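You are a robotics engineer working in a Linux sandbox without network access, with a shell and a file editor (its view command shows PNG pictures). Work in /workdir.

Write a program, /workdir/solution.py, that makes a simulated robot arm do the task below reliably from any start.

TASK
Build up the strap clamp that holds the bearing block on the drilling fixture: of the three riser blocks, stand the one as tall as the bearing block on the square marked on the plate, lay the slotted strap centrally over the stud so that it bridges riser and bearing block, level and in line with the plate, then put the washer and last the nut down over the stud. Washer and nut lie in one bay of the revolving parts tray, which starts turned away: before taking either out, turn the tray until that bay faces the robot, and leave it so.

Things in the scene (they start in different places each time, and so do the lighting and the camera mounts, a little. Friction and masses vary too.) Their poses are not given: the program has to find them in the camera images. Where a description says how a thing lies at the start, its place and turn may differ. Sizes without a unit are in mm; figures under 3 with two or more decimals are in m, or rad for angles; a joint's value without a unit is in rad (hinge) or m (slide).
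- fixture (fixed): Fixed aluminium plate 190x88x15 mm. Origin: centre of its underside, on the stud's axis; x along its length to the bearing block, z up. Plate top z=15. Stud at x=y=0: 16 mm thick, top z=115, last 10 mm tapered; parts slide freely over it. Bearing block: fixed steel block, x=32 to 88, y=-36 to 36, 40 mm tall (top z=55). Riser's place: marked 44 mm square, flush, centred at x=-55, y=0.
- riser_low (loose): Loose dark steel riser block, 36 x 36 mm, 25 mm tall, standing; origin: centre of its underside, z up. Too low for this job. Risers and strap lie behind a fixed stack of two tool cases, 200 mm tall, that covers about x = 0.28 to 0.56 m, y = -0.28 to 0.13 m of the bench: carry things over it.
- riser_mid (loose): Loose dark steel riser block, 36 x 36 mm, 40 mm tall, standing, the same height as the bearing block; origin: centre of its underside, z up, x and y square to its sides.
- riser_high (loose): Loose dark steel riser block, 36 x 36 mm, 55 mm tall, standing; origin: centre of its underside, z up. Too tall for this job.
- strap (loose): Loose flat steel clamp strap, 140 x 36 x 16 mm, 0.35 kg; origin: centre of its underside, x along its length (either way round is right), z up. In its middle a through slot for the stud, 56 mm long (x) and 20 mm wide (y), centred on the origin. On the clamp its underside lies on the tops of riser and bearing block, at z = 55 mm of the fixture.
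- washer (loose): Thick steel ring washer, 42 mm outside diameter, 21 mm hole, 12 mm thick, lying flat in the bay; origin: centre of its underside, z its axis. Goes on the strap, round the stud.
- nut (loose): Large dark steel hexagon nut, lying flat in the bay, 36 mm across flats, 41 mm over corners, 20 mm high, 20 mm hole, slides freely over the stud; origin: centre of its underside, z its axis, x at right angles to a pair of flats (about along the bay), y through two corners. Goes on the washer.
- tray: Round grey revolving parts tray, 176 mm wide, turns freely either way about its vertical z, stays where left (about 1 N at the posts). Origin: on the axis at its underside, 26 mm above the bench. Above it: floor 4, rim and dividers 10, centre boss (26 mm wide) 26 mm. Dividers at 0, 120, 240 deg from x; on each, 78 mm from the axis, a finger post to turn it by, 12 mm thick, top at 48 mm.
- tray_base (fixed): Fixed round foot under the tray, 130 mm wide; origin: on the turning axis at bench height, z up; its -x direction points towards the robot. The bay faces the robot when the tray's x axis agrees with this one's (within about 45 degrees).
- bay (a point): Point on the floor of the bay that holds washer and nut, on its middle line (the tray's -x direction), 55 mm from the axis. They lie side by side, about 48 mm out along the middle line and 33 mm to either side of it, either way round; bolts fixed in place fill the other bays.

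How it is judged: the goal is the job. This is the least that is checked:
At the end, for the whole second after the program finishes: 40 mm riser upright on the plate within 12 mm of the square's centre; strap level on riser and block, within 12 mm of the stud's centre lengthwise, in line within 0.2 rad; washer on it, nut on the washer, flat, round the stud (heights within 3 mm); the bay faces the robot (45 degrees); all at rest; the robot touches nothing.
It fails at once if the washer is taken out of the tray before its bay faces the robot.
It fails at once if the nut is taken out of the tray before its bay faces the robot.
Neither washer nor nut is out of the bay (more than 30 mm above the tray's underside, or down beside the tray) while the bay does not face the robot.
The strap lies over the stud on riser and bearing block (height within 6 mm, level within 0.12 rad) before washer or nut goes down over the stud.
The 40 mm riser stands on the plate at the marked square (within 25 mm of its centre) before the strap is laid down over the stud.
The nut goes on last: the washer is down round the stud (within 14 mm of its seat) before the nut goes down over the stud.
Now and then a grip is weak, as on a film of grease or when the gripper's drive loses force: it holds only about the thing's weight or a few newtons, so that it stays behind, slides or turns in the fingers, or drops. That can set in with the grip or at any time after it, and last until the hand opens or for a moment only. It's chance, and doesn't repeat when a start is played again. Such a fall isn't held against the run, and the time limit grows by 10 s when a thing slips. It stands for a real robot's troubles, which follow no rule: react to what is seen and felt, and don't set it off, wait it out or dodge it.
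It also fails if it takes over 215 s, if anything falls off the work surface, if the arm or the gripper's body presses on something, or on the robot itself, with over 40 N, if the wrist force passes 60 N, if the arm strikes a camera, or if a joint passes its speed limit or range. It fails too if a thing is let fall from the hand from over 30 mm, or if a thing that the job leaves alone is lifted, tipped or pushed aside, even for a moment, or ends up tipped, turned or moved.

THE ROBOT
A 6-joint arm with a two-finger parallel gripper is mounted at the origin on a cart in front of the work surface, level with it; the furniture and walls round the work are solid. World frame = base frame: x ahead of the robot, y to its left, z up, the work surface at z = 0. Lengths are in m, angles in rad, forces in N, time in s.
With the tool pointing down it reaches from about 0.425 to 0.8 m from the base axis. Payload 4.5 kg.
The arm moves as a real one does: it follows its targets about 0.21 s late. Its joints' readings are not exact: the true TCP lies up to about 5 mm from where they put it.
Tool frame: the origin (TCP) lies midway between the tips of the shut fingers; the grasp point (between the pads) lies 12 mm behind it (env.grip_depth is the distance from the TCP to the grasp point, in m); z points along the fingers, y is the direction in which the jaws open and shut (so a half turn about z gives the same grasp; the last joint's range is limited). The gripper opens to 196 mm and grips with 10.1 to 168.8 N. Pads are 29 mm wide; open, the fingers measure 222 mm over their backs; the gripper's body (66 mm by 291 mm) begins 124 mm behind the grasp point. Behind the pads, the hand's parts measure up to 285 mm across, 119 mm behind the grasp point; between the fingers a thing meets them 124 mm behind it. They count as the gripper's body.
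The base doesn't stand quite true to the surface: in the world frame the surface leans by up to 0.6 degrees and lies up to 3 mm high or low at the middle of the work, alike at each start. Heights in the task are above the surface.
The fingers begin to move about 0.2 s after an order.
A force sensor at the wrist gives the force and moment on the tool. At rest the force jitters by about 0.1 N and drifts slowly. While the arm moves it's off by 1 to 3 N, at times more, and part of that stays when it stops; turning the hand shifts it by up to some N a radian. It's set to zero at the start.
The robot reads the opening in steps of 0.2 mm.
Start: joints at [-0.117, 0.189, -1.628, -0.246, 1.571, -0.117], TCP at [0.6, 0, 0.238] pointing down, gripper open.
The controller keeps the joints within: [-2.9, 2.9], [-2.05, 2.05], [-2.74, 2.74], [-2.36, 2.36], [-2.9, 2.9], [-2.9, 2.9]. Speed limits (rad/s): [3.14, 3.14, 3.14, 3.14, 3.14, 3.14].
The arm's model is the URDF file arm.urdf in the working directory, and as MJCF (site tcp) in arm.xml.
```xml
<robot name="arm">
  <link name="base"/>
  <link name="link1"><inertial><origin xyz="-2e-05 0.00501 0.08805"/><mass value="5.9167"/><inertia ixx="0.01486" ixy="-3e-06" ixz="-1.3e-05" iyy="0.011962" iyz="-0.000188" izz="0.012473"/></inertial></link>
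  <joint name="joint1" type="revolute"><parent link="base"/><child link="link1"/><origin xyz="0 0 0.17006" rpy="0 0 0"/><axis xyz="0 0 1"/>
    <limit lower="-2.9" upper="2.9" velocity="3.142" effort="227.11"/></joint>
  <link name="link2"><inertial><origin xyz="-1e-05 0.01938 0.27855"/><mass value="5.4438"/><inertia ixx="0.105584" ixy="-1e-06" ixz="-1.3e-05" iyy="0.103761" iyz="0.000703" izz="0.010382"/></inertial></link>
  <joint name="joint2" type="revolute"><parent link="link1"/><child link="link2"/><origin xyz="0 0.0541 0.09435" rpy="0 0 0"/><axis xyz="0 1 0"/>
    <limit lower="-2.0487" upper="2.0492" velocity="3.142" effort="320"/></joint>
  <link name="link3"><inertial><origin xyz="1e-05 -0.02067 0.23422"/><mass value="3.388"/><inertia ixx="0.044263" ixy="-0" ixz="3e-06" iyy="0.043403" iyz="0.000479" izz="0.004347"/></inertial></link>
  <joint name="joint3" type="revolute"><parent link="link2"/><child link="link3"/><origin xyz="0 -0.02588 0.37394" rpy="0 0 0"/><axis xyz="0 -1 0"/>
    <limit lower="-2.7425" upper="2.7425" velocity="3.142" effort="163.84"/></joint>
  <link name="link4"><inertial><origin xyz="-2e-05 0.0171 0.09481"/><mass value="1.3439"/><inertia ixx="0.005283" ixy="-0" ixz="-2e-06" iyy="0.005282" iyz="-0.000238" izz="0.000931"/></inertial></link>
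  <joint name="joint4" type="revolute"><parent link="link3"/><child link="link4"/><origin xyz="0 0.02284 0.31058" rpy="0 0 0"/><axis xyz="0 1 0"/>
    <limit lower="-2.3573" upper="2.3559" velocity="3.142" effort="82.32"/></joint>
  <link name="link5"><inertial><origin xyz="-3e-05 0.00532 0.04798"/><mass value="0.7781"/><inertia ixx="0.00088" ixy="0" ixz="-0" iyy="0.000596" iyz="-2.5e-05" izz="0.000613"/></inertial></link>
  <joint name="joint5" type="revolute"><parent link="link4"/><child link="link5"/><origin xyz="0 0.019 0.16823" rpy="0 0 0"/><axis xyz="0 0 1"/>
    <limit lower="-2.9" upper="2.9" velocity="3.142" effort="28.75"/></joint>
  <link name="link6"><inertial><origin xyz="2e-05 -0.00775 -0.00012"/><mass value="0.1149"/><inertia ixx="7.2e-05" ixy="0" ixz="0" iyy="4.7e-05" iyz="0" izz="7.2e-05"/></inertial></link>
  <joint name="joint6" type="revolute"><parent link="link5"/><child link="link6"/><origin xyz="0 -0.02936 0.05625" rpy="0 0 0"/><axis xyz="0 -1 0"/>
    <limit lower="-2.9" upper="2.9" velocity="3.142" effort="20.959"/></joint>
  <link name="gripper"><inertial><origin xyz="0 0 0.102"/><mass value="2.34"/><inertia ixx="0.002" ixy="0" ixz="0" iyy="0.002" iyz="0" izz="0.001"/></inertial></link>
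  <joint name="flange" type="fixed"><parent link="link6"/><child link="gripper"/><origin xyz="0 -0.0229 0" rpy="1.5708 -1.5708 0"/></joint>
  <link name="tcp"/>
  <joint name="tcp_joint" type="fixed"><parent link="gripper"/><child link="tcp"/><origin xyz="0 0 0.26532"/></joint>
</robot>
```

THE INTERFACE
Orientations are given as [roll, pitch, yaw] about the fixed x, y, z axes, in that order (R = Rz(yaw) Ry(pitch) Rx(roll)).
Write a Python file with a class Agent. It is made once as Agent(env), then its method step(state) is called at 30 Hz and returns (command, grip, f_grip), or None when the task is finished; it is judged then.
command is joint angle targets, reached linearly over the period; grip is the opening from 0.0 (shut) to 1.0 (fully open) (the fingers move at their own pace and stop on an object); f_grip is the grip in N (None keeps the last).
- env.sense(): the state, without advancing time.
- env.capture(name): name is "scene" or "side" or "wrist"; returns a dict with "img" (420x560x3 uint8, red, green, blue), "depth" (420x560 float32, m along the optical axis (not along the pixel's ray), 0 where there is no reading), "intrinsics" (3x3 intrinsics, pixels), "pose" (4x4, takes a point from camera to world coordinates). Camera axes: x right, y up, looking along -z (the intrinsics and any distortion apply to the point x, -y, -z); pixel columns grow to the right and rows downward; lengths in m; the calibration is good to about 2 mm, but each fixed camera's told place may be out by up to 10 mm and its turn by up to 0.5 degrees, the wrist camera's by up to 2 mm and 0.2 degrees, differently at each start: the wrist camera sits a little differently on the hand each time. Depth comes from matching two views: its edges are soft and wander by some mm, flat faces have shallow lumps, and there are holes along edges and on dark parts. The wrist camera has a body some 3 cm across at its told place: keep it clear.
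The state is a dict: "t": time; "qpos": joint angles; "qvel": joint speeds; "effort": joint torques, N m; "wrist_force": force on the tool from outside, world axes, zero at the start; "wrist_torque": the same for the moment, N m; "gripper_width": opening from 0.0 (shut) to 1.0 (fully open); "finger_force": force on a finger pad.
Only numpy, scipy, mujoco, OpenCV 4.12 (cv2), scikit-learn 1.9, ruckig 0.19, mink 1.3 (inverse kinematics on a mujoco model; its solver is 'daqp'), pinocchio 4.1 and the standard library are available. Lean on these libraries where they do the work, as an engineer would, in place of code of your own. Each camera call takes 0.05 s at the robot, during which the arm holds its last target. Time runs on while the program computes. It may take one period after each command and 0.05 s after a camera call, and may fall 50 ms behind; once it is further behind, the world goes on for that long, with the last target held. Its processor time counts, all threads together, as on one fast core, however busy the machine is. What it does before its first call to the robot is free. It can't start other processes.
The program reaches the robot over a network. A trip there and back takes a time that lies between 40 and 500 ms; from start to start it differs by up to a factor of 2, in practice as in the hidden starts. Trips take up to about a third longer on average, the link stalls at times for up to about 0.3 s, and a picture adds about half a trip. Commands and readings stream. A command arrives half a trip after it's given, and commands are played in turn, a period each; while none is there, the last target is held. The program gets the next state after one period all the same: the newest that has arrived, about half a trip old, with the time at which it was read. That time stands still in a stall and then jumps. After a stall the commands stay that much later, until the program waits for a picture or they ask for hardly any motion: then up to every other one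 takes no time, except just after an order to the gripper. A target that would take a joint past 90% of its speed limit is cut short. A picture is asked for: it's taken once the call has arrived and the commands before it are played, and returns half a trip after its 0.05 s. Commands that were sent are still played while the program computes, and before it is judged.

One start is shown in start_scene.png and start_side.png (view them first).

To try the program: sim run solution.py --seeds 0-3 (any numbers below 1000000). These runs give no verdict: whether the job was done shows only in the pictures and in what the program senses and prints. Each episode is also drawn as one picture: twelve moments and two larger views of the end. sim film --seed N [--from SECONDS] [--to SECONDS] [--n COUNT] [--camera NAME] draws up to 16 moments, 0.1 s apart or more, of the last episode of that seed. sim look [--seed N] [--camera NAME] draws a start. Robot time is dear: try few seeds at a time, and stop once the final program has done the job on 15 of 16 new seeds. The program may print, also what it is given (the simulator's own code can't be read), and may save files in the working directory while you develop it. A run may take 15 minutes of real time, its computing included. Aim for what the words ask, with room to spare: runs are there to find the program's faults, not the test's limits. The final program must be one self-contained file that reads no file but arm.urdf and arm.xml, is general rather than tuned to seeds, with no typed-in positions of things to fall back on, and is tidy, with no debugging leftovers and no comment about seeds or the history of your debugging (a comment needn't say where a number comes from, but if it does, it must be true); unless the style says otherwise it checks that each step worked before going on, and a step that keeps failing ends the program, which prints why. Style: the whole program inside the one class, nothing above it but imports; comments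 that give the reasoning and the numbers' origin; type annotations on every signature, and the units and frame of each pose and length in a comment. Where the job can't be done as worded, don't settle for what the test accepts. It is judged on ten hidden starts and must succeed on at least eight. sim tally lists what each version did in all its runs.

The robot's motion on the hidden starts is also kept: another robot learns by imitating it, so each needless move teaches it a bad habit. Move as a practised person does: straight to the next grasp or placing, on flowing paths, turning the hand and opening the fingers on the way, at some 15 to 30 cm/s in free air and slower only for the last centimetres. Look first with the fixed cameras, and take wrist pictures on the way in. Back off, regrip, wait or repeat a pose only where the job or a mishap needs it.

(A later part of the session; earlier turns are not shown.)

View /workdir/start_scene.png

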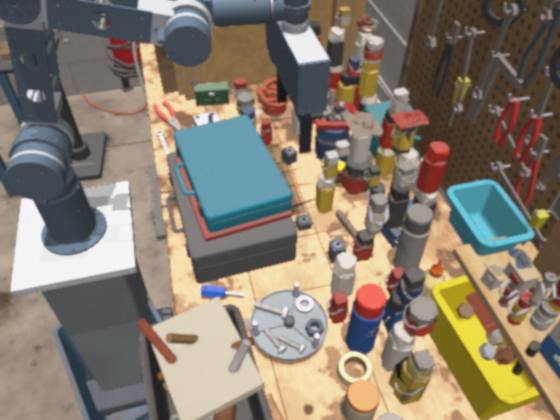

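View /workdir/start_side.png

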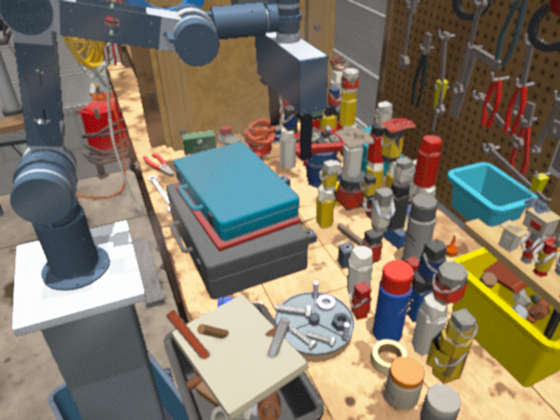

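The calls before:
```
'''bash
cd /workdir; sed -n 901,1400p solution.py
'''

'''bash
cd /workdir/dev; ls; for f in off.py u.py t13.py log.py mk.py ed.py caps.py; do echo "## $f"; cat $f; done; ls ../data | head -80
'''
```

```text
        result = ruckig.Result.Working
        while result == ruckig.Result.Working:
            result = timer.update(plan, now)
            now.pass_to_input(plan)
            distance, pace = now.new_position[0], now.new_velocity[0]
            braking = pace ** 2 / 1.6 + 0.12 * pace
            if slow and pace > self.CREEP and along[-1] - distance < slow + braking:
                plan.max_velocity = [self.CREEP]
            if opening is not None and distance >= open_from:
                self.opening = opening
            self.tool = pose_at(distance)
            self.joints = self.inverse(pose_at(distance + self.LEAD * pace))
            yield self.command()
            lost |= self.lost_grip()
            bumped |= self.felt() > guard
            if bumped or lost:
                plan.control_interface = ruckig.ControlInterface.Velocity
                plan.max_acceleration, plan.max_jerk = [2.0], [20.0]
        if lost:
            raise self.Mishap("it slipped from the fingers")
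        return not bumped

    def felt(self) -> float:
        """The force on the hand beyond what it felt in free air, N."""
        return float(np.linalg.norm(self.state["wrist_force"] - self.free_force))

    def command(self) -> tuple[np.ndarray, float, float]:
        return self.joints.copy(), self.opening / self.FULL_OPENING, self.grip

    def wait(self, done: Callable[[], bool], limit: float) -> Steps:
        """Hold still until done() or for `limit` seconds."""
        for _ in range(round(limit / self.PERIOD)):
            if done():
                return
            yield self.command()

    def settle(self) -> Steps:
        """Let the readings catch up with the last target."""
        yield from self.wait(lambda: np.linalg.norm(
            self.forward(self.state["qpos"])[:3, 3] - self.tool[:3, 3]) < 0.001, 0.8)

    def lighten(self) -> Steps:
        """If the fingertips have come to rest on something, lift them just off it."""
        yield from self.settle()
        for _ in range(3):
            if self.state["wrist_force"][2] - self.free_force[2] < 5.0:
                return
            self.tool[2, 3] += 0.001
            self.joints = self.inverse(self.tool)
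            yield from self.wait(lambda: False, 0.5)

    def shut(self, grip: float) -> Steps:
        """Close the fingers until they stand still on something."""
        before = self.width()
        self.opening, self.grip = 0.0, grip
        widths: list[tuple[float, float]] = []

        def closed() -> bool:
            widths.append((self.state["t"], self.width()))
            earlier = [width for t, width in widths if t < self.state["t"] - 0.09]
            return (bool(earlier) and earlier[-1] - self.width() < 0.0005
                    and self.width() < before - 0.001)

        yield from self.wait(closed, 2.0)

    def release(self, opening: float) -> Steps:
        self.opening = min(opening, self.FULL_OPENING)
        yield from self.wait(lambda: self.width() > self.opening - 0.006, 2.0)

    def width(self) -> float:
        """The gap between the pads, m."""
        return self.state["gripper_width"] * self.FULL_OPENING

    def off_by(self, goal: np.ndarray) -> float:
        """How far short of a pose (world) the last motion stopped, m."""
        return float(np.linalg.norm(self.tool[:3, 3] - goal[:3, 3]))

    def forward(self, joints: np.ndarray) -> np.ndarray:
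        """Tool pose (world) at these joint angles."""
        self.arm.update(joints)
        return self.arm.get_transform_frame_to_world("tcp", "site").as_matrix()

    def inverse(self, tool: np.ndarray) -> np.ndarray:
        """Joint angles for a tool pose (world) close to the last target."""
        self.arm.update(self.joints)
        self.reach_task.set_target(mink.SE3.from_matrix(tool))
        for _ in range(3):
            velocity = mink.solve_ik(self.arm, [self.reach_task], 1.0, "daqp", damping=1e-6)
            self.arm.integrate_inplace(velocity, 1.0)
        if np.linalg.norm(self.reach_task.compute_error(self.arm)[:3]) > 0.005:
            raise self.GiveUp("the path leads out of the arm's reach")
        return self.arm.q.copy()

    # ------------------------------------------------------------------ looking

    def survey(self) -> None:
        """From the start pose: calibrate the wrist camera, map the bench, find what shows."""
        self.joints = self.state["qpos"].copy()
        self.tool = self.forward(self.joints)
        fixed = [self.env.capture(name) for name in ("scene", "side")]
        picture = self.env.capture("wrist")
        self.calibrate(picture)
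        self.views.append(view := self.wrist_view(picture))
        self.bench = view.bench
        near = self.solid_points(view)
        far = np.vstack([self.register(self.make_view(each), near) for each in fixed])
        self.seen_from_afar[self.cells(far)] = True
        self.add_obstacles(np.vstack([far, self.case_edge(far)]))
        self.heights_from_afar = self.height_map()
        self.poses["tray"] = self.find_tray()
        # From afar, low things and the tray's load are a blur; the wrist camera will map them.
        self.obstacles = self.obstacles[(self.obstacles[:, 2] > self.LOW) & ~self.on_tray(0.012)]
        self.update_map(view)
        for name in ("riser", "strap"):
            if (found := self.find(name, view)) is not None:
                self.poses[name] = found

    def calibrate(self, picture: dict) -> None:
        """Find the wrist camera's true place from how it sees the hand: the body's side is
        33 mm from the tool's axis, and the open pads lie evenly to either side of it."""
        self.mount = np.linalg.inv(self.tool) @ picture["pose"]
        view = self.make_view(picture)
        x, y, z = self.apply(np.linalg.inv(self.tool), view.points[view.depth > 0]).T
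        side = x[(z > -0.185) & (z < -0.145) & (np.abs(x - 0.033) < 0.005)]
        pad = (z > -0.06) & (z < -0.01) & (np.abs(x) < 0.01)
        pads = [y[pad & (np.abs(y - sign * self.width() / 2) < 0.004)] for sign in (1, -1)]
        if min(len(side), *map(len, pads)) > 20:
            self.mount_error[:2] = 0.033 - np.median(side), -np.mean([np.median(p) for p in pads])

    def calibrate_height(self, picture: dict) -> None:
        """Find the wrist camera's true height on the hand from the 3 mm ledge at the top of the
        pads. Touching the cases with the fingertips showed it to be 72 mm behind the TCP."""
        view = self.make_view(picture)
        told = view.camera @ np.linalg.inv(self.mount)
        points = view.points[(view.depth > 0) & (view.depth < 0.2)]
        x, y, z = self.apply(np.linalg.inv(told), points).T
        behind = np.abs(y + self.mount_error[1]) - self.width() / 2
        self.ledge += list(z[(np.abs(behind - 0.0016) < 0.0006) & (x + self.mount_error[0] < 0.011)
                             & (np.abs(z + 0.072) < 0.005)])
        if len(self.ledge) > 20:
            self.mount_error[2] = -0.072 - np.median(self.ledge)

    def make_view(self, picture: dict, shift: np.ndarray = np.zeros(3)) -> View:
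        """Turn a capture into points, with the camera moved by `shift` (m, world)."""
        depth, lens, camera = picture["depth"], picture["intrinsics"], picture["pose"].copy()
        camera[:3, 3] += shift
        # Fill single missing pixels, so that they do not count as edges.
        depth = np.where(depth > 0, depth, cv2.medianBlur(depth, 3))
        rows, columns = np.indices(depth.shape, np.float32)
        rays = np.dstack([(columns - lens[0, 2]) / lens[0, 0], (lens[1, 2] - rows) / lens[1, 1],
                          -np.ones_like(depth)]).astype(np.float32)
        points = cv2.transform(rays * depth[..., None], camera[:3].astype(np.float32))
        smooth = cv2.GaussianBlur(np.ascontiguousarray(points[..., 2]), (5, 5), 0.9)
        rise = np.hypot(cv2.Sobel(smooth, -1, 1, 0), cv2.Sobel(smooth, -1, 0, 1)) / 8
        steep = rise > depth / lens[0, 0]     # more than 45 degrees
        return self.View(picture["img"], depth, lens, camera, points, steep, self.bench)

    def tool_in(self, view: View) -> np.ndarray:
        """The tool's pose (world) when a wrist picture was taken."""
        return view.camera @ np.linalg.inv(self.frame(np.eye(3), self.mount_error) @ self.mount)

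    def wrist_view(self, picture: dict) -> View:
        """A wrist picture with the mount corrected, the hand blanked and the bench measured."""
        if len(self.ledge) < 250:    # two or three pictures
            self.calibrate_height(picture)
        told = picture["pose"] @ np.linalg.inv(self.mount)
        view = self.make_view(picture, told[:3, :3] @ self.mount_error)
        inner = self.width() / 2
        boxes = [((-0.0145, 0.0145), (sign * inner, sign * (inner + self.FINGER)), (0, -0.13))
                 for sign in (1, -1)] + [((-0.028, 0.028), (-0.15, 0.15), (-0.127, -0.2))]
        hand = np.zeros(view.depth.shape, np.uint8)
        for box in boxes:
            pixels, _ = self.project(view, self.apply(told, np.array(list(itertools.product(*box)))))
            cv2.fillConvexPoly(hand, cv2.convexHull(pixels.astype(np.int32)), 1)
        hand = cv2.dilate(hand, np.ones((7, 7), np.uint8)) > 0
        if self.held:    # the part hides some of the pads
            _, y, z = self.apply(np.linalg.inv(told), view.points[hand]).T
            hand[hand] = (np.abs(y) > inner - 0.002) | (z < -0.05) | (z > 0.03)
        view.depth[hand] = 0
        view.bench = self.fit_bench(view.points[::4, ::4][view.depth[::4, ::4] > 0], 0.008)
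        return view

    def look(self) -> View:
        """Take a wrist picture and bring the map up to date."""
        picture = self.env.capture("wrist")
        self.state = self.env.sense()
        self.free_force = self.state["wrist_force"].copy()
        self.views.append(view := self.wrist_view(picture))
        self.update_map(view)
        return view

    def fit_bench(self, points: np.ndarray, band: float) -> np.ndarray:
        """The plane through those points (world) within `band` (m) of the known bench."""
        plane, terms = self.bench, np.column_stack([points[:, :2], np.ones(len(points))])
        for limit in (band, band / 2, band / 3, band / 4):
            flat = np.abs(points[:, 2] - terms @ plane) < limit
            if flat.sum() < 800 or points[flat, :2].std(axis=0).min() < 0.03:
                return self.bench
            plane = np.linalg.lstsq(terms[flat], points[flat, 2], rcond=None)[0]
        return plane

    def solid_points(self, view: View, stride: int = 2) -> np.ndarray:
        """A view's points (world) over the bench, less the streaks that trail from edges."""
        spread = cv2.morphologyEx(view.depth, cv2.MORPH_GRADIENT, np.ones((3, 3), np.uint8))
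        sure = (view.depth > 0) & (spread < np.minimum(0.04 * view.depth, 0.03))
        points = view.points[::stride, ::stride][sure[::stride, ::stride]].astype(float)
        return points[np.all((points > (0.2, -0.7, -0.03)) & (points < (0.92, 0.65, 0.42)), axis=1)]

    def register(self, view: View, near: np.ndarray) -> np.ndarray:
        """A fixed camera's points (world) without the robot, moved to agree with the wrist
        camera's points `near`: its told pose may put them some 20 mm off."""
        points = self.solid_points(view, stride=1)
        local = np.abs(self.apply(np.linalg.inv(self.tool), points) - (0, 0, -0.2))
        points = points[~np.all(local < (0.06, 0.18, 0.225), axis=1)]
        points[:, 2] -= (np.column_stack([points[:, :2], np.ones(len(points))])
                         @ (self.fit_bench(points[::5], 0.028) - self.bench))
        standing = self.thin(points[points[:, 2] > 0.02])
        tree = cKDTree(near[near[:, 2] > 0.02])
        standing = standing[tree.query(standing, distance_upper_bound=0.025)[0] < 0.025]
        shift = np.zeros(3)
        for limit in np.linspace(0.02, 0.006, 12):
            gaps, nearest = tree.query(standing + shift, distance_upper_bound=limit)
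            if (paired := gaps < limit).sum() > 50:
                shift[:2] += 1.5 * (tree.data[nearest[paired]] - standing[paired] - shift).mean(axis=0)[:2]
        return points + shift

    def case_edge(self, points: np.ndarray) -> np.ndarray:
        """Points (world) along the edge of the cases' top. The fixed cameras' soft edges take
        some 12 mm off it, compared with wrist pictures, so their outline is grown by that."""
        stack = points[np.all((points[:, :2] > self.CASES[0]) & (points[:, :2] < self.CASES[1]), axis=1)]
        top = stack[np.abs(stack[:, 2] - 0.2) < 0.01]
        if len(top) < 100:
            raise self.GiveUp("the fixed cameras do not show the cases")
        mask = np.zeros(self.MAP_SHAPE, np.uint8)
        mask[self.cells(top)] = 1
        mask = cv2.medianBlur(cv2.morphologyEx(mask, cv2.MORPH_CLOSE, np.ones((3, 3), np.uint8)), 5)
        middle, sides, turn = cv2.minAreaRect((np.argwhere(mask) * self.CELL).astype(np.float32))
        self.case_top = cv2.boxPoints((middle, np.add(sides, 0.024), turn)) + self.MAP_CORNER
        edge = np.linspace(self.case_top, np.roll(self.case_top, 1, axis=0), 100).reshape(-1, 2)
        return np.column_stack([edge, edge @ self.bench[:2] + self.bench[2] + 0.2])

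    def thin(self, points: np.ndarray) -> np.ndarray:
        """One point of each 4 mm cube."""
        keys = np.floor(points / 0.004).astype(np.int64) @ [1_000_000, 1_000, 1]
        return points[np.unique(keys, return_index=True)[1]]

    def add_obstacles(self, points: np.ndarray) -> None:
        standing = points[:, 2] - points[:, :2] @ self.bench[:2] - self.bench[2] > 0.008
        self.obstacles = self.thin(np.vstack([points[standing], self.obstacles]))
        self.skyline = cKDTree(self.obstacles[self.obstacles[:, 2] > 0.11], balanced_tree=False)

    def update_map(self, view: View) -> None:
        """Replace the map's points by a wrist picture's, wherever that sees as far or further."""
        pixels, depth = self.project(view, self.obstacles)
        nearest = cv2.erode(view.depth, np.ones((3, 3), np.uint8))
        reading = self.read(nearest, pixels)
        self.obstacles = self.obstacles[~((reading > 0) & (depth > 0) & (reading > depth - 0.005))]
        points = self.solid_points(view)
        local = self.apply(np.linalg.inv(self.tool_in(view)), points)
        # Moving fingers are not quite where their reading puts them: leave out their whole track.
        keep = (np.abs(local[:, 0]) > 0.04) | (np.abs(local[:, 1]) > 0.125) | (local[:, 2] > 0.02)
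        if self.held:
            keep &= self.distance(self.held, self.apply(np.linalg.inv(self.in_hand), local)) > 0.022
        self.add_obstacles(points[keep])
        self.mark_seen(view)

    def mark_seen(self, view: View) -> None:
        self.seen[self.cells(view.points[::2, ::2][view.depth[::2, ::2] > 0])] = True

    def forget(self, name: str, pose: np.ndarray) -> None:
        """Take a part that lay at this pose (world) out of the map."""
        local = self.apply(np.linalg.inv(pose), self.obstacles)
        self.obstacles = self.obstacles[self.distance(name, local) > 0.004]

    def search(self, name: str, near: Optional[np.ndarray] = None) -> Steps:
        """Look for a thing from above the most promising patches of bench not yet seen, first
        round the pose `near` (world), if given."""
        for _ in range(8):
            place = self.unseen_place(name, near)
            yield from self.travel(self.viewpoint(place, lead=0.3 * (name == "fixture")))
            view = self.look()
            self.seen[tuple(slice(i - 8, i + 9) for i in self.cells(place))] = True
            if self.held:
                self.check_hand(view)
            if (found := self.find(name, view)) is not None:
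                self.poses[name] = found
                return
        raise self.GiveUp(f"the {name} is nowhere to be seen")

    def unseen_place(self, name: str, near: Optional[np.ndarray]) -> np.ndarray:
        """Where (x, y; world) to look next for a thing that was last at the pose `near` (world),
        or that has not been seen yet."""
        x, y = self.grid
        heights = self.height_map()
        walls = self.wall_distance(heights)
        unseen = cv2.dilate(self.seen.astype(np.uint8), np.ones((3, 3), np.uint8)) == 0
        workable = (np.abs(np.hypot(x, y) - 0.58) < 0.16) & (np.abs(y) < x) & (walls > 0.12)
        promise = (workable & unseen).astype(np.float32)
        if name == "fixture":    # it would show, were it not hidden from the fixed cameras too
            promise *= cv2.dilate(self.seen_from_afar.astype(np.uint8), np.ones((3, 3), np.uint8)) == 0
        elif near is None:       # it starts behind the cases; best where something is as high as it
            tray = self.poses["tray"]
            workable &= ((x > self.CASES[1, 0] - 0.03) & (np.abs(y - self.CASES[:, 1].mean()) < 0.38)
                         & (np.hypot(x - tray[0, 3], y - tray[1, 3]) > 0.1))
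            promise *= workable * (heights < 0.1) * (
                0.1 + (np.abs(self.heights_from_afar - self.SIZE[name][2]) < 0.008))
            near = self.tool
        promise = cv2.GaussianBlur(promise, (0, 0), 12 if name == "fixture" else 8)
        # Things hang on the walls above what the cameras show, so the hand keeps well away.
        promise *= workable & (walls > 0.2)
        if near is not None:
            promise *= np.exp(-np.hypot(x - near[0, 3], y - near[1, 3]) / 0.2)
        best = np.unravel_index(np.argmax(promise), self.MAP_SHAPE)
        return np.array([x[best], y[best]])

    def project(self, view: View, points: np.ndarray) -> tuple[np.ndarray, np.ndarray]:
        """Pixels (column, row) and depths (m) at which a view shows points (world)."""
        local = (points - view.camera[:3, 3]) @ view.camera[:3, :3] * (1, -1, -1)
        return (local @ view.lens.T)[:, :2] / np.maximum(local[:, 2:], 1e-3), local[:, 2]

    @staticmethod
    def read(image: np.ndarray, pixels: np.ndarray) -> np.ndarray:
        """An image's values at pixels (column, row); 0 outside it."""
        index = np.round(pixels).astype(int)
        inside = np.clip(index, 0, [image.shape[1] - 1, image.shape[0] - 1])
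        return image[inside[:, 1], inside[:, 0]] * np.all(index == inside, axis=1)

    # ------------------------------------------------------------------ recognising

    def distance(self, name: str, points: np.ndarray) -> np.ndarray:
        """Signed distance (m) of points (the thing's frame) from its shape in the task text."""
        x, y, z = points.T
        radius = np.hypot(x, y)

        def box(half_x: float, half_y: float, middle: float = 0.0) -> np.ndarray:
            return np.maximum(np.abs(x - middle) - half_x, np.abs(y) - half_y)

        def prism(outline: np.ndarray, low: float, high: float) -> np.ndarray:
            return self.corner(outline, np.maximum(low - z, z - high))

        if name == "fixture":
            stud = radius - np.interp(z, (0.105, self.STUD_TOP), (0.008, 0.005))
            return np.minimum.reduce([prism(box(0.095, 0.044), -0.01, 0.015),
                                      prism(box(0.028, 0.036, 0.06), 0, 0.055),
                                      prism(stud, 0, self.STUD_TOP)])
        if name == "tray":
            bearing = (np.arctan2(y, x) + np.pi / 3) % (2 * np.pi / 3) - np.pi / 3
            along, aside = radius * np.cos(bearing), np.abs(radius * np.sin(bearing))
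            ribs = np.maximum(np.minimum(aside - 0.0015, 0.085 - radius), radius - 0.088)
            post = np.hypot(along - self.POST_RADIUS, aside) - 0.006
            return np.minimum.reduce([prism(radius - 0.088, -0.01, 0.004), prism(ribs, 0, 0.01),
                                      prism(radius - 0.013, 0, 0.026), prism(post, 0, self.POST_TOP)])
        if name == "riser":
            outline = box(0.018, 0.018)
        elif name == "strap":
            outline = np.maximum(box(0.07, 0.018), -box(0.028, 0.01))
        elif name == "washer":
            outline = np.maximum(radius - 0.021, 0.0105 - radius)
        else:
            flats = np.maximum(np.abs(x), 0.5 * np.abs(x) + 0.866 * np.abs(y)) - 0.018
            outline = np.maximum(flats, 0.01 - radius)
        return prism(outline, -self.SIZE[name][2] / 2, self.SIZE[name][2] / 2)

    @staticmethod
    def corner(*gaps: np.ndarray) -> np.ndarray:
        """Signed distance from a corner, given those from its mutually square faces."""
        return np.minimum(np.maximum.reduce(gaps), 0) + np.sqrt(sum(np.maximum(g, 0) ** 2 for g in gaps))

    def make_probes(self, name: str, axis: int) -> list[np.ndarray]:
        """Test points (part frame) in the plane of the face square to an axis: on the face,
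        in a moat round it, and in its hole, all at least 2 mm from its soft edges."""
        grid = np.indices((161, 161)).transpose(1, 2, 0) * 0.001 - 0.08
        points = np.insert(grid, axis, self.SIZE[name][axis] / 2 - 0.0003, axis=2)
        face = (self.distance(name, points.reshape(-1, 3)) < 0).reshape(161, 161)
        inside, outside = distance_transform_edt(face), distance_transform_edt(~face)
        hole = binary_fill_holes(face) & ~face
        masks = inside > 2, (outside > 3) & (outside < 6) & ~hole, (outside > 2) & hole
        return [points[mask][::mask.sum() // 150 + 1] for mask in masks if mask.any()]

    def window(self, view: View, centre: np.ndarray, radius: float) -> tuple[np.ndarray, np.ndarray]:
        """A view's points (world) round a place (world), and which of them are steep."""
        pixel, depth = self.project(view, centre[None])
        reach = 1.2 * radius * view.lens[0, 0] / max(depth[0], 0.1)
        crop = tuple(slice(int(max(at - reach, 0)), int(max(at + reach, 0))) for at in pixel[0, ::-1])
        valid = view.depth[crop] > 0
        return view.points[crop][valid].astype(float), view.steep[crop][valid]

    def refine(self, name: str, view: View, pose: np.ndarray) -> np.ndarray:
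        """Fit a thing's shape to the depth points, starting from a pose (world) a few mm off."""
        loose = name in self.SIZE
        points, steep = self.window(view, pose[:3, 3], self.SIZE[name][0] / 2 + 0.02 if loose else 0.13)
        # Faces settle height and tilt with few points; walls and edges are scarce, and settle the rest.
        keep = steep | (np.arange(len(points)) % (2 if loose else 7) == 0)
        points = points[keep]
        if loose and self.on_stud(pose):
            points = points[np.hypot(*self.apply(np.linalg.inv(self.poses["fixture"]), points).T[:2]) > 0.0105]
        for band in (0.006, 0.003):
            # Leave out what the thing stands on; the tray stands clear of the bench.
            underside = pose[2, 3] - (np.abs(pose[2, :3]) @ self.SIZE[name] / 2 if loose
                                      else 0.01 * (name == "tray"))
            local = self.apply(np.linalg.inv(pose), points[points[:, 2] > underside + 0.003])
            local = local[np.abs(self.distance(name, local)) < band]
            local = local[::len(local) // 2000 + 1]
            if len(local) < 30:
                break

            def change(values: np.ndarray) -> np.ndarray:
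                # Shifts in mm and turns in 20 mrad move the edges about equally.
                return self.frame(Rotation.from_rotvec(values[3:] * 0.02).as_matrix(), values[:3] * 1e-3)

            def misfit(values: np.ndarray) -> np.ndarray:
                # The slight pull on the values steadies what the shape leaves open.
                return np.append(1e3 * self.distance(name, self.apply(change(values), local)), 0.05 * values)

            fit = least_squares(misfit, np.zeros(6), loss="cauchy", f_scale=band * 330,
                                max_nfev=8, ftol=1e-4)
            pose = pose @ np.linalg.inv(change(fit.x))
        return pose

    def agreement(self, name: str, view: View, pose: np.ndarray) -> float:
        """How well (at most 1) the depth bears out a part at a pose (world): the camera must
        meet its upper face, and see past that face's plane round it and through its hole.
        Hidden test points count neither for nor against, as long as most of the face shows."""
        axis = np.argmax(np.abs(pose[2, :3]))
        scores = []
        for probes in self.probes[name, axis][:2 if self.on_stud(pose) else 3]:
            pixels, depth = self.project(view, self.apply(pose, probes * np.sign(pose[2, axis])))
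            reading = self.read(view.depth, pixels)
            met, passed = np.sum(np.abs(reading - depth) < 0.0028), np.sum(reading - depth >= 0.0028)
            if scores:
                scores.append((passed - met + 10) / (passed + met + 10))
            else:
                scores.append((met - 2 * passed) / max(met + passed, 0.75 * len(probes)))
        return float(np.prod(np.maximum(scores, 0)))

    def on_stud(self, pose: np.ndarray) -> bool:
        """Whether a part at this pose (world) is round the stud."""
        if "fixture" not in self.poses:
            return False
        x, y, z = self.apply(np.linalg.inv(self.poses["fixture"]), pose[:3, 3])
        return bool(np.hypot(x, y) < 0.024 and z < self.STUD_TOP + 0.005)

    def is_supported(self, name: str, view: View, pose: np.ndarray) -> bool:
        """Whether a part at this pose (world) would rest on what is seen round it. That tells
        the riser from the higher and the lower one, and the washer from the nut."""
        points, _ = self.window(view, pose[:3, 3], self.SIZE[name][0] / 2 + 0.03)
        level = np.column_stack([points[:, :2], np.full(len(points), pose[2, 3])])
        gap = self.distance(name, self.apply(np.linalg.inv(pose), level))
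        around = points[(gap > 0.003) & (gap < 0.018), 2]
        underside = pose[2, 3] - np.abs(pose[2, :3]) @ self.SIZE[name] / 2
        return bool(np.sum(np.abs(around - underside) < 0.003) > 0.2 * len(around))

    def faces(self, view: View) -> Iterator[tuple[np.ndarray, np.ndarray]]:
        """Flat patches that face upwards: for each, a pose (world) at its middle with z along
        its normal and x, y along its sides, and its two sizes (m)."""
        count, labels, boxes, _ = cv2.connectedComponentsWithStats(
            (~view.steep & (view.depth > 0)).astype(np.uint8), connectivity=4)
        for label in range(1, count):
            left, top, wide, high, area = boxes[label]
            if not 60 < area < 25000:
                continue
            crop = np.s_[top:top + high, left:left + wide]
            points = view.points[crop][labels[crop] == label].astype(float)
            middle = points.mean(axis=0)
            spread, axes = np.linalg.eigh(np.cov(points.T))
            if spread[0] > 0.0025 ** 2:
                continue
            plane = self.swing(np.eye(3)[2], axes[:, 0] * np.sign(axes[2, 0]))
            flat = ((points - middle) @ plane)[:, :2].astype(np.float32)
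            centre, sides, turn = cv2.minAreaRect(flat * 1e3)
            # The soft edges take about two pixels off each side.
            rim = 4 * np.linalg.norm(middle - view.camera[:3, 3]) / view.lens[0, 0]
            yield (self.frame(plane @ self.yaw(np.radians(turn)), middle + plane[:, :2] @ centre * 1e-3),
                   np.array(sides) * 1e-3 + rim)

    def guesses(self, view: View, size: np.ndarray, uppers: tuple[int, ...]) -> Iterator[np.ndarray]:
        """Poses (world) of the centre of a box of this size (m) that would show one of the view's
        patches as the face square to one of the axes `uppers`, or as a corner of that face."""
        for (face, sides), upper, quarter in itertools.product(list(self.faces(view)), uppers, (0, 1)):
            rotation = self.yaw(quarter * np.pi / 2) @ np.roll(np.eye(3), 2 - upper, axis=0)
            extent = np.abs(rotation) @ size
            missing = extent[:2] - sides
            if missing.min() < -0.007 or np.prod(sides) < 0.2 * np.prod(extent[:2]):
                continue
            if upper == 0 and size[0] == size[1] and (extent[0] > extent[1]) != (sides[0] > sides[1]):
                continue    # a riser on its side: only the patch's shape tells which way it lies
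            for x, y in itertools.product(*[(0,) if m < 0.006 else (-m / 2, m / 2) for m in missing]):
                yield face @ self.frame(rotation, (x, y, -extent[2] / 2))

    def find(self, name: str, view: View, expected: Optional[np.ndarray] = None,
             gripped: bool = False) -> Optional[np.ndarray]:
        """A thing's pose (world) in a wrist view, tried first where it is expected, or None."""
        if name == "fixture":
            return self.find_fixture(view)
        if name in ("washer", "nut") and not gripped and self.rings_stud(name, view):
            return self.poses["fixture"] @ self.frame(np.eye(3), self.SEAT[name])

        def confirm(guess: np.ndarray) -> tuple[float, np.ndarray]:
            pose = self.refine(name, view, guess)
            return self.agreement(name, view, pose), pose
```

```text
_run.py
a.png
a1.png
a2.png
a3.png
b.png
c.png
caps.py
ed.py
grab.py
log.py
mk.py
off.py
pics
plain.py
probe.py
survey.py
t1.py
t10.py
t11.py
t12.py
t13.py
t2.py
t3.py
t4.py
t5.py
t6.py
t7.py
t8.py
t9.py
tr.py
trayset.pkl
u.py
v.py
v1_solution.py
v2.py
v3.py
v4.py
v5.py
## off.py
import sys,os,time;os.environ['OMP_NUM_THREADS']='1';os.environ['OPENBLAS_NUM_THREADS']='1'
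from u import *
cv2.setNumThreads(1)
os.chdir('/workdir');sys.path.insert(0,'/workdir')
from solution import Agent
class Env:
    def __init__(s,g):s.g=g;s.c=None
    def capture(s,n):
        c=s.c if s.c is not None else s.g[n]
        return {k:(v.copy() if hasattr(v,'copy') else v) for k,v in c.items()}
    def sense(s):return s.c['st']
def ps(T):
    return 'None' if T is None else '(%.1f %.1f %.1f yaw %.1f tilt %.1f)'%(*T[:3,3]*1e3,np.degrees(np.arctan2(T[1,0],T[0,0])),np.degrees(np.arccos(min(1,abs(T[2,2])))))
def mk(g):
    e=Env(g);a=Agent(e);a.state=g['st'];t=time.time();a.survey();a.dt=time.time()-t;return a,e
def replay(tag,upto=None):
    caps,log,lines=load(tag);g={c['name']:c for c in caps[:3]};g['st']=caps[0]['st'];a,e=mk(g)
    for i,c in enumerate(caps):
        if i<3: continue
        e.c=c;a.held=c['held'];a.in_hand=c['in_hand'];a.poses={k:v.copy() for k,v in c['poses'].items()};a.tool=c['goal'].copy();a.state=c['st'];a.held_width=a.width();a.opening=a.width()
        if 'obst' in c: a.obstacles=c['obst'].astype(float)
        if 'fallen' in c: a.fallen=set(c['fallen'])
        if a.held: a.moved[a.held]=len(a.views)+1
        v=a.look()
        yield i,a,v,c
def overlay(a,v,name,T,half=60,f=3):
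    g=np.indices((161,161)).transpose(1,2,0)*.001-.08;ax=np.argmax(abs(T[2,:3]))
    g=np.indices((641,641)).transpose(1,2,0)*.00025-.08
    P=np.insert(g,ax,(a.SIZE[name][ax]/2-.0001)*np.sign(T[2,ax]),axis=2);m=(a.distance(name,P.reshape(-1,3))<0).reshape(641,641).astype(np.uint8)
    P=P[(m-cv2.erode(m,np.ones((3,3),np.uint8)))>0][::6];px,_=a.project(v,a.apply(T,P));c=a.project(v,T[None,:3,3])[0][0].astype(int)
    out=[]
    for im in (np.clip(v.image[...,::-1]*1.6,0,255).astype(np.uint8),hcol(v.points[...,2],T[2,3]-.03,T[2,3]+.03,v.depth>0)):
        im=cv2.resize(cv2.getRectSubPix(im,(2*half+1,2*half+1),(float(c[0]),float(c[1]))),None,fx=f,fy=f,interpolation=0)
        q=np.round((px-c+half+.5)*f-.5).astype(int);q=q[((q>=0)&(q<im.shape[0])).all(1)];im[q[:,1],q[:,0]]=(255,0,255);out.append(im)
    return np.vstack(out)
import itertools
def plan(a,c,hands=(),S=0.25,k=1.6,hi=.25):
    w2p=lambda P:(np.c_[(c[1]+S-P[:,1]),(c[0]+S-P[:,0])]*1000*k).astype(np.int32);n=int(2*S*1000*k)
    P=a.obstacles[np.argsort(a.obstacles[:,2])];im=np.zeros((n,n,3),np.uint8)
    for (u,v),col in zip(w2p(P),hcol(P[:,2:3],0,hi)[:,0]):
        if 0<=u<n and 0<=v<n: im[max(v-1,0):v+2,max(u-1,0):u+2]=col
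    for T,op in hands:
      for b,col in ((((-.033,.033),(-.1455,.1455),(-.1355,)),(255,255,255)),(((-.0145,.0145),(op/2,op/2+.013),(0,)),(0,0,255)),(((-.0145,.0145),(-op/2,-op/2-.013),(0,)),(0,0,255))):
        cv2.polylines(im,[w2p(a.apply(T,np.array(list(itertools.product(*b))))[[0,1,3,2]])],True,col,1)
    return im
## u.py
import numpy as np, pickle, cv2, glob
np.set_printoptions(precision=4,suppress=True,linewidth=150)
def cloud(c):
    K=c['intrinsics'];d=c['depth'];v,u=np.indices(d.shape)
    p=np.stack([(u-K[0,2])/K[0,0]*d,-(v-K[1,2])/K[1,1]*d,-d],-1)
    return p@c['pose'][:3,:3].T+c['pose'][:3,3]
def hcol(z,lo=-0.02,hi=0.25,m=None):
    a=cv2.applyColorMap(np.clip((z-lo)/(hi-lo)*255,0,255).astype(np.uint8),cv2.COLORMAP_TURBO)
    if m is not None:a[~m]=0
    return a
def top(cs,x=(0.2,1.0),y=(-0.7,0.6),r=0.002,zmax=0.4):
    P=np.concatenate([cloud(c)[c['depth']>0] for c in cs]);C=np.concatenate([c['img'][c['depth']>0] for c in cs])
    m=(P[:,0]>x[0])&(P[:,0]<x[1])&(P[:,1]>y[0])&(P[:,1]<y[1])&(P[:,2]<zmax);P=P[m];C=C[m]
    o=np.argsort(P[:,2]);P=P[o];C=C[o]
    H=int((x[1]-x[0])/r)+1;W=int((y[1]-y[0])/r)+1
    i=((x[1]-P[:,0])/r).astype(int);j=((y[1]-P[:,1])/r).astype(int)
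    Z=np.full((H,W),-1.);I=np.zeros((H,W,3),np.uint8);Z[i,j]=P[:,2];I[i,j]=C
    return I[...,::-1].copy(),Z
import mujoco
_m=mujoco.MjModel.from_xml_path('/workdir/arm.xml');_d=mujoco.MjData(_m)
def fk(q):
    _d.qpos[:]=q;mujoco.mj_kinematics(_m,_d);T=np.eye(4);T[:3,3]=_d.site_xpos[0];T[:3,:3]=_d.site_xmat[0].reshape(3,3);return T
def starts():
    G=[pickle.load(open(f,'rb')) for f in sorted(glob.glob('/workdir/data/g*'))]
    for f in sorted(glob.glob('/workdir/data/s_*')):
        c=pickle.load(open(f,'rb'))[0];G.append(dict(scene=c[0],side=c[1],wrist=c[2],st=c[2]['st'],all=c))
    return G

def load(tag):
    f=open(sorted(glob.glob('/workdir/data/r_*%s*.pkl'%tag))[-1],'rb');caps=[];log=[]
    while True:
        try:o=pickle.load(f)
        except Exception:break
        if len(o)==3:return o
        (caps if o[0]=='cap' else log).append(o[1])
    return caps,log,None
## t13.py
from off import *
def tf(a,n,v,ex=None):
    t=time.time();f=a.find(n,v,ex);t1=time.time();p=a.piece_together(n);return '%s %s %.2fs | piece %s %.2fs'%(n,ps(f),t1-t,ps(p),time.time()-t1)
for g in starts():
    a,e=mk(g);print('%.2f'%a.dt,tf(a,'riser',a.views[0]),tf(a,'strap',a.views[0]))
for tag,n,last in (('2071','riser',4),('2072','strap',6),('2109','riser',6),('1824','riser',5)):
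    caps=load(tag)[0];a,e=mk({**{c['name']:c for c in caps[:3]},'st':caps[0]['st']});print(tag,tf(a,n,a.views[0]),a.unseen_place(n,None))
    for i,a,v,c in replay(tag):
        if i<=last:print('  ',i,tf(a,n,v))
for tag in ('1615','1817','1819','1824','2070','2066','2109','2117','2072'):
    print(tag)
    for i,a,v,c in replay(tag):
        if a.held=='riser' and a.tool[1,3]>.15:
            a.poses.pop('fixture',None);t=time.time();f=a.find_fixture(v);print('  fix',ps(f),'%.2f'%(time.time()-t))
            if f is not None:a.poses['fixture']=f;t=time.time();print('    seat',ps(a.seating_pose('riser')),'%.2f'%(time.time()-t))
        elif 'fixture' in a.poses and np.linalg.norm(a.tool[:2,3]-a.poses['fixture'][:2,3])<.1:
            top=lambda:(a.apply(a.poses['fixture'],np.array([0,0,.09]))*1e3).round(1);b=top();a.measure_fixture(v);print('  ',i,a.held,b,'->',top())
## log.py
import pickle, os, time, traceback
def ps(T):
    return 'None' if T is None else '(%.1f %.1f %.1f y%.0f t%.1f)'%(*T[:3,3]*1e3,np.degrees(np.arctan2(T[1,0],T[0,0])),np.degrees(np.arccos(min(1,abs(T[2,2])))))
class Tap:
    def __init__(s,env,a): s.env=env;s.a=a
    def sense(s): return s.env.sense()
    def capture(s,n):
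        c=s.env.capture(n);a=s.a
        a.caps.append(dict(c,name=n,st=a.state,held=a.held,in_hand=a.in_hand.copy(),poses={k:v.copy() for k,v in a.poses.items()},goal=a.tool.copy(),fallen=set(a.fallen)));a.dump(('cap',a.caps[-1]));return c
class Logged(Base):
    def __init__(s,env):
        s.tag='r_%d_%d'%(time.time()%1e6,os.getpid());s.f=open('/workdir/data/%s.pkl'%s.tag,'wb');s.tf=open('/workdir/data/%s.txt'%s.tag,'w');print(s.tag);s.caps=[];s.log=[];s.lines=[];super().__init__(Tap(env,s))
    def note(s,t): s.tf.write('%6.1f %s\n'%(s.state['t'],t));s.tf.flush()
    def dump(s,o): pickle.dump(o,s.f);s.f.flush()
    def report(s,t): super().report(t);s.note('** '+t)
    def step(s,st):
        try:r=super().step(st)
        except Exception: traceback.print_exc(file=__import__('sys').stdout);r=None
        s.log.append((st,r,s.tool.copy(),s.held));s.dump(('log',s.log[-1]))
        if r is None:
            f=s.poses.get('fixture')
            if f is not None: print({k:ps(np.linalg.inv(f)@s.poses[k]) for k in s.SIZE if k in s.poses})
        return r
    def find(s,name,view,*a,**k):
        r=super().find(name,view,*a,**k)
        s.note('#%d find %s %s %s'%(len(s.caps)-1,name,ps(r),'' if r is None or name=='fixture' else '%.2f'%s.agreement(name,view,r)));return r
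    def check_hand(s,v):
        b=s.in_hand.copy();super().check_hand(v);s.note('hand %s -> %s'%(ps(b),ps(s.in_hand)))
    def measure_fixture(s,v):
        super().measure_fixture(v);s.note('fixture '+ps(s.poses['fixture']))
    def measure_tray(s,v,n):
        super().measure_tray(v,n);s.note('tray %s err %.1f'%(ps(s.poses['tray']),np.degrees(s.tray_error())))
    def plan_grasp(s,n,*a):
        g=super().plan_grasp(n,*a);s.note('grasp %s open %.0f %s'%(ps(g.tool),g.opening*1e3,g.tight));return g
    def follow(s,path,*a,**k):
        i=len(s.log);t=s.state['t']
        r=yield from super().follow(path,*a,**k)
        F=np.array([l[0]['wrist_force'] for l in s.log[i:]] or [[0,0,0]])
        s.note('  move %.1fs to %s ok=%s Fmax %s w %.1f ff %.1f'%(s.state['t']-t,ps(s.tool),r,np.abs(F).max(0).round(1),s.width()*1e3,s.state['finger_force']));return r
## mk.py
import sys
s=open('/workdir/solution.py').read().replace('class Agent:','class Base:').replace('Agent.Grasp','Base.Grasp')
open('/workdir/dev/_run.py','w').write(s+'\n\n'+open(sys.argv[1]).read())
## ed.py
class Ed:
    def __init__(s): s.s=open('/workdir/solution.py').read()
    def rep(s,a,b):
        assert s.s.count(a)==1,(s.s.count(a),a); s.s=s.s.replace(a,b)
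    def fn(s,name,new):
        import re
        m=re.search(r'^(    @staticmethod\n)?    def %s\(.*?(?=^    (def |@|# ---)|\Z)'%name,s.s[s.s.index('class Agent'):],re.S|re.M)
        if m.group(1):
            pass
        o=s.s.index('class Agent'); s.s=s.s[:o+m.start()]+(new.strip('\n')+'\n\n' if new.strip() else '')+s.s[o+m.end():]
    def save(s): open('/workdir/solution.py','w').write(s.s.rstrip('\n')+'\n')
## caps.py
import sys
from u import *
caps,log,lines=load(sys.argv[1])
idx=[int(i) for i in sys.argv[2:]] or range(2,len(caps))
ims=[]
for i in idx:
    im=caps[i]['img'][:310,:,::-1].copy();cv2.putText(im,'#%d t%.1f'%(i,caps[i]['st']['t']),(5,20),0,.7,(0,255,0),2);ims.append(im)
while len(ims)%3:ims.append(ims[0]*0)
cv2.imwrite('a.png',np.vstack([np.hstack(ims[i:i+3]) for i in range(0,len(ims),3)]))
g0_1040.pkl
g1_1034.pkl
g2_1031.pkl
g3_1032.pkl
g4_1070.pkl
g5_1067.pkl
r_219174_1615.pkl
r_219852_1817.pkl
r_219852_1818.pkl
r_219852_1819.pkl
r_219852_1824.pkl
r_220993_2066.pkl
r_220993_2066.txt
r_220993_2070.pkl
r_220993_2070.txt
r_220993_2071.pkl
r_220993_2071.txt
r_220994_2072.pkl
r_220994_2072.txt
r_221027_2109.pkl
r_221027_2109.txt
r_221057_2117.pkl
r_221057_2117.txt
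s_1135.pkl
s_1138.pkl
s_1143.pkl
s_1144.pkl
```

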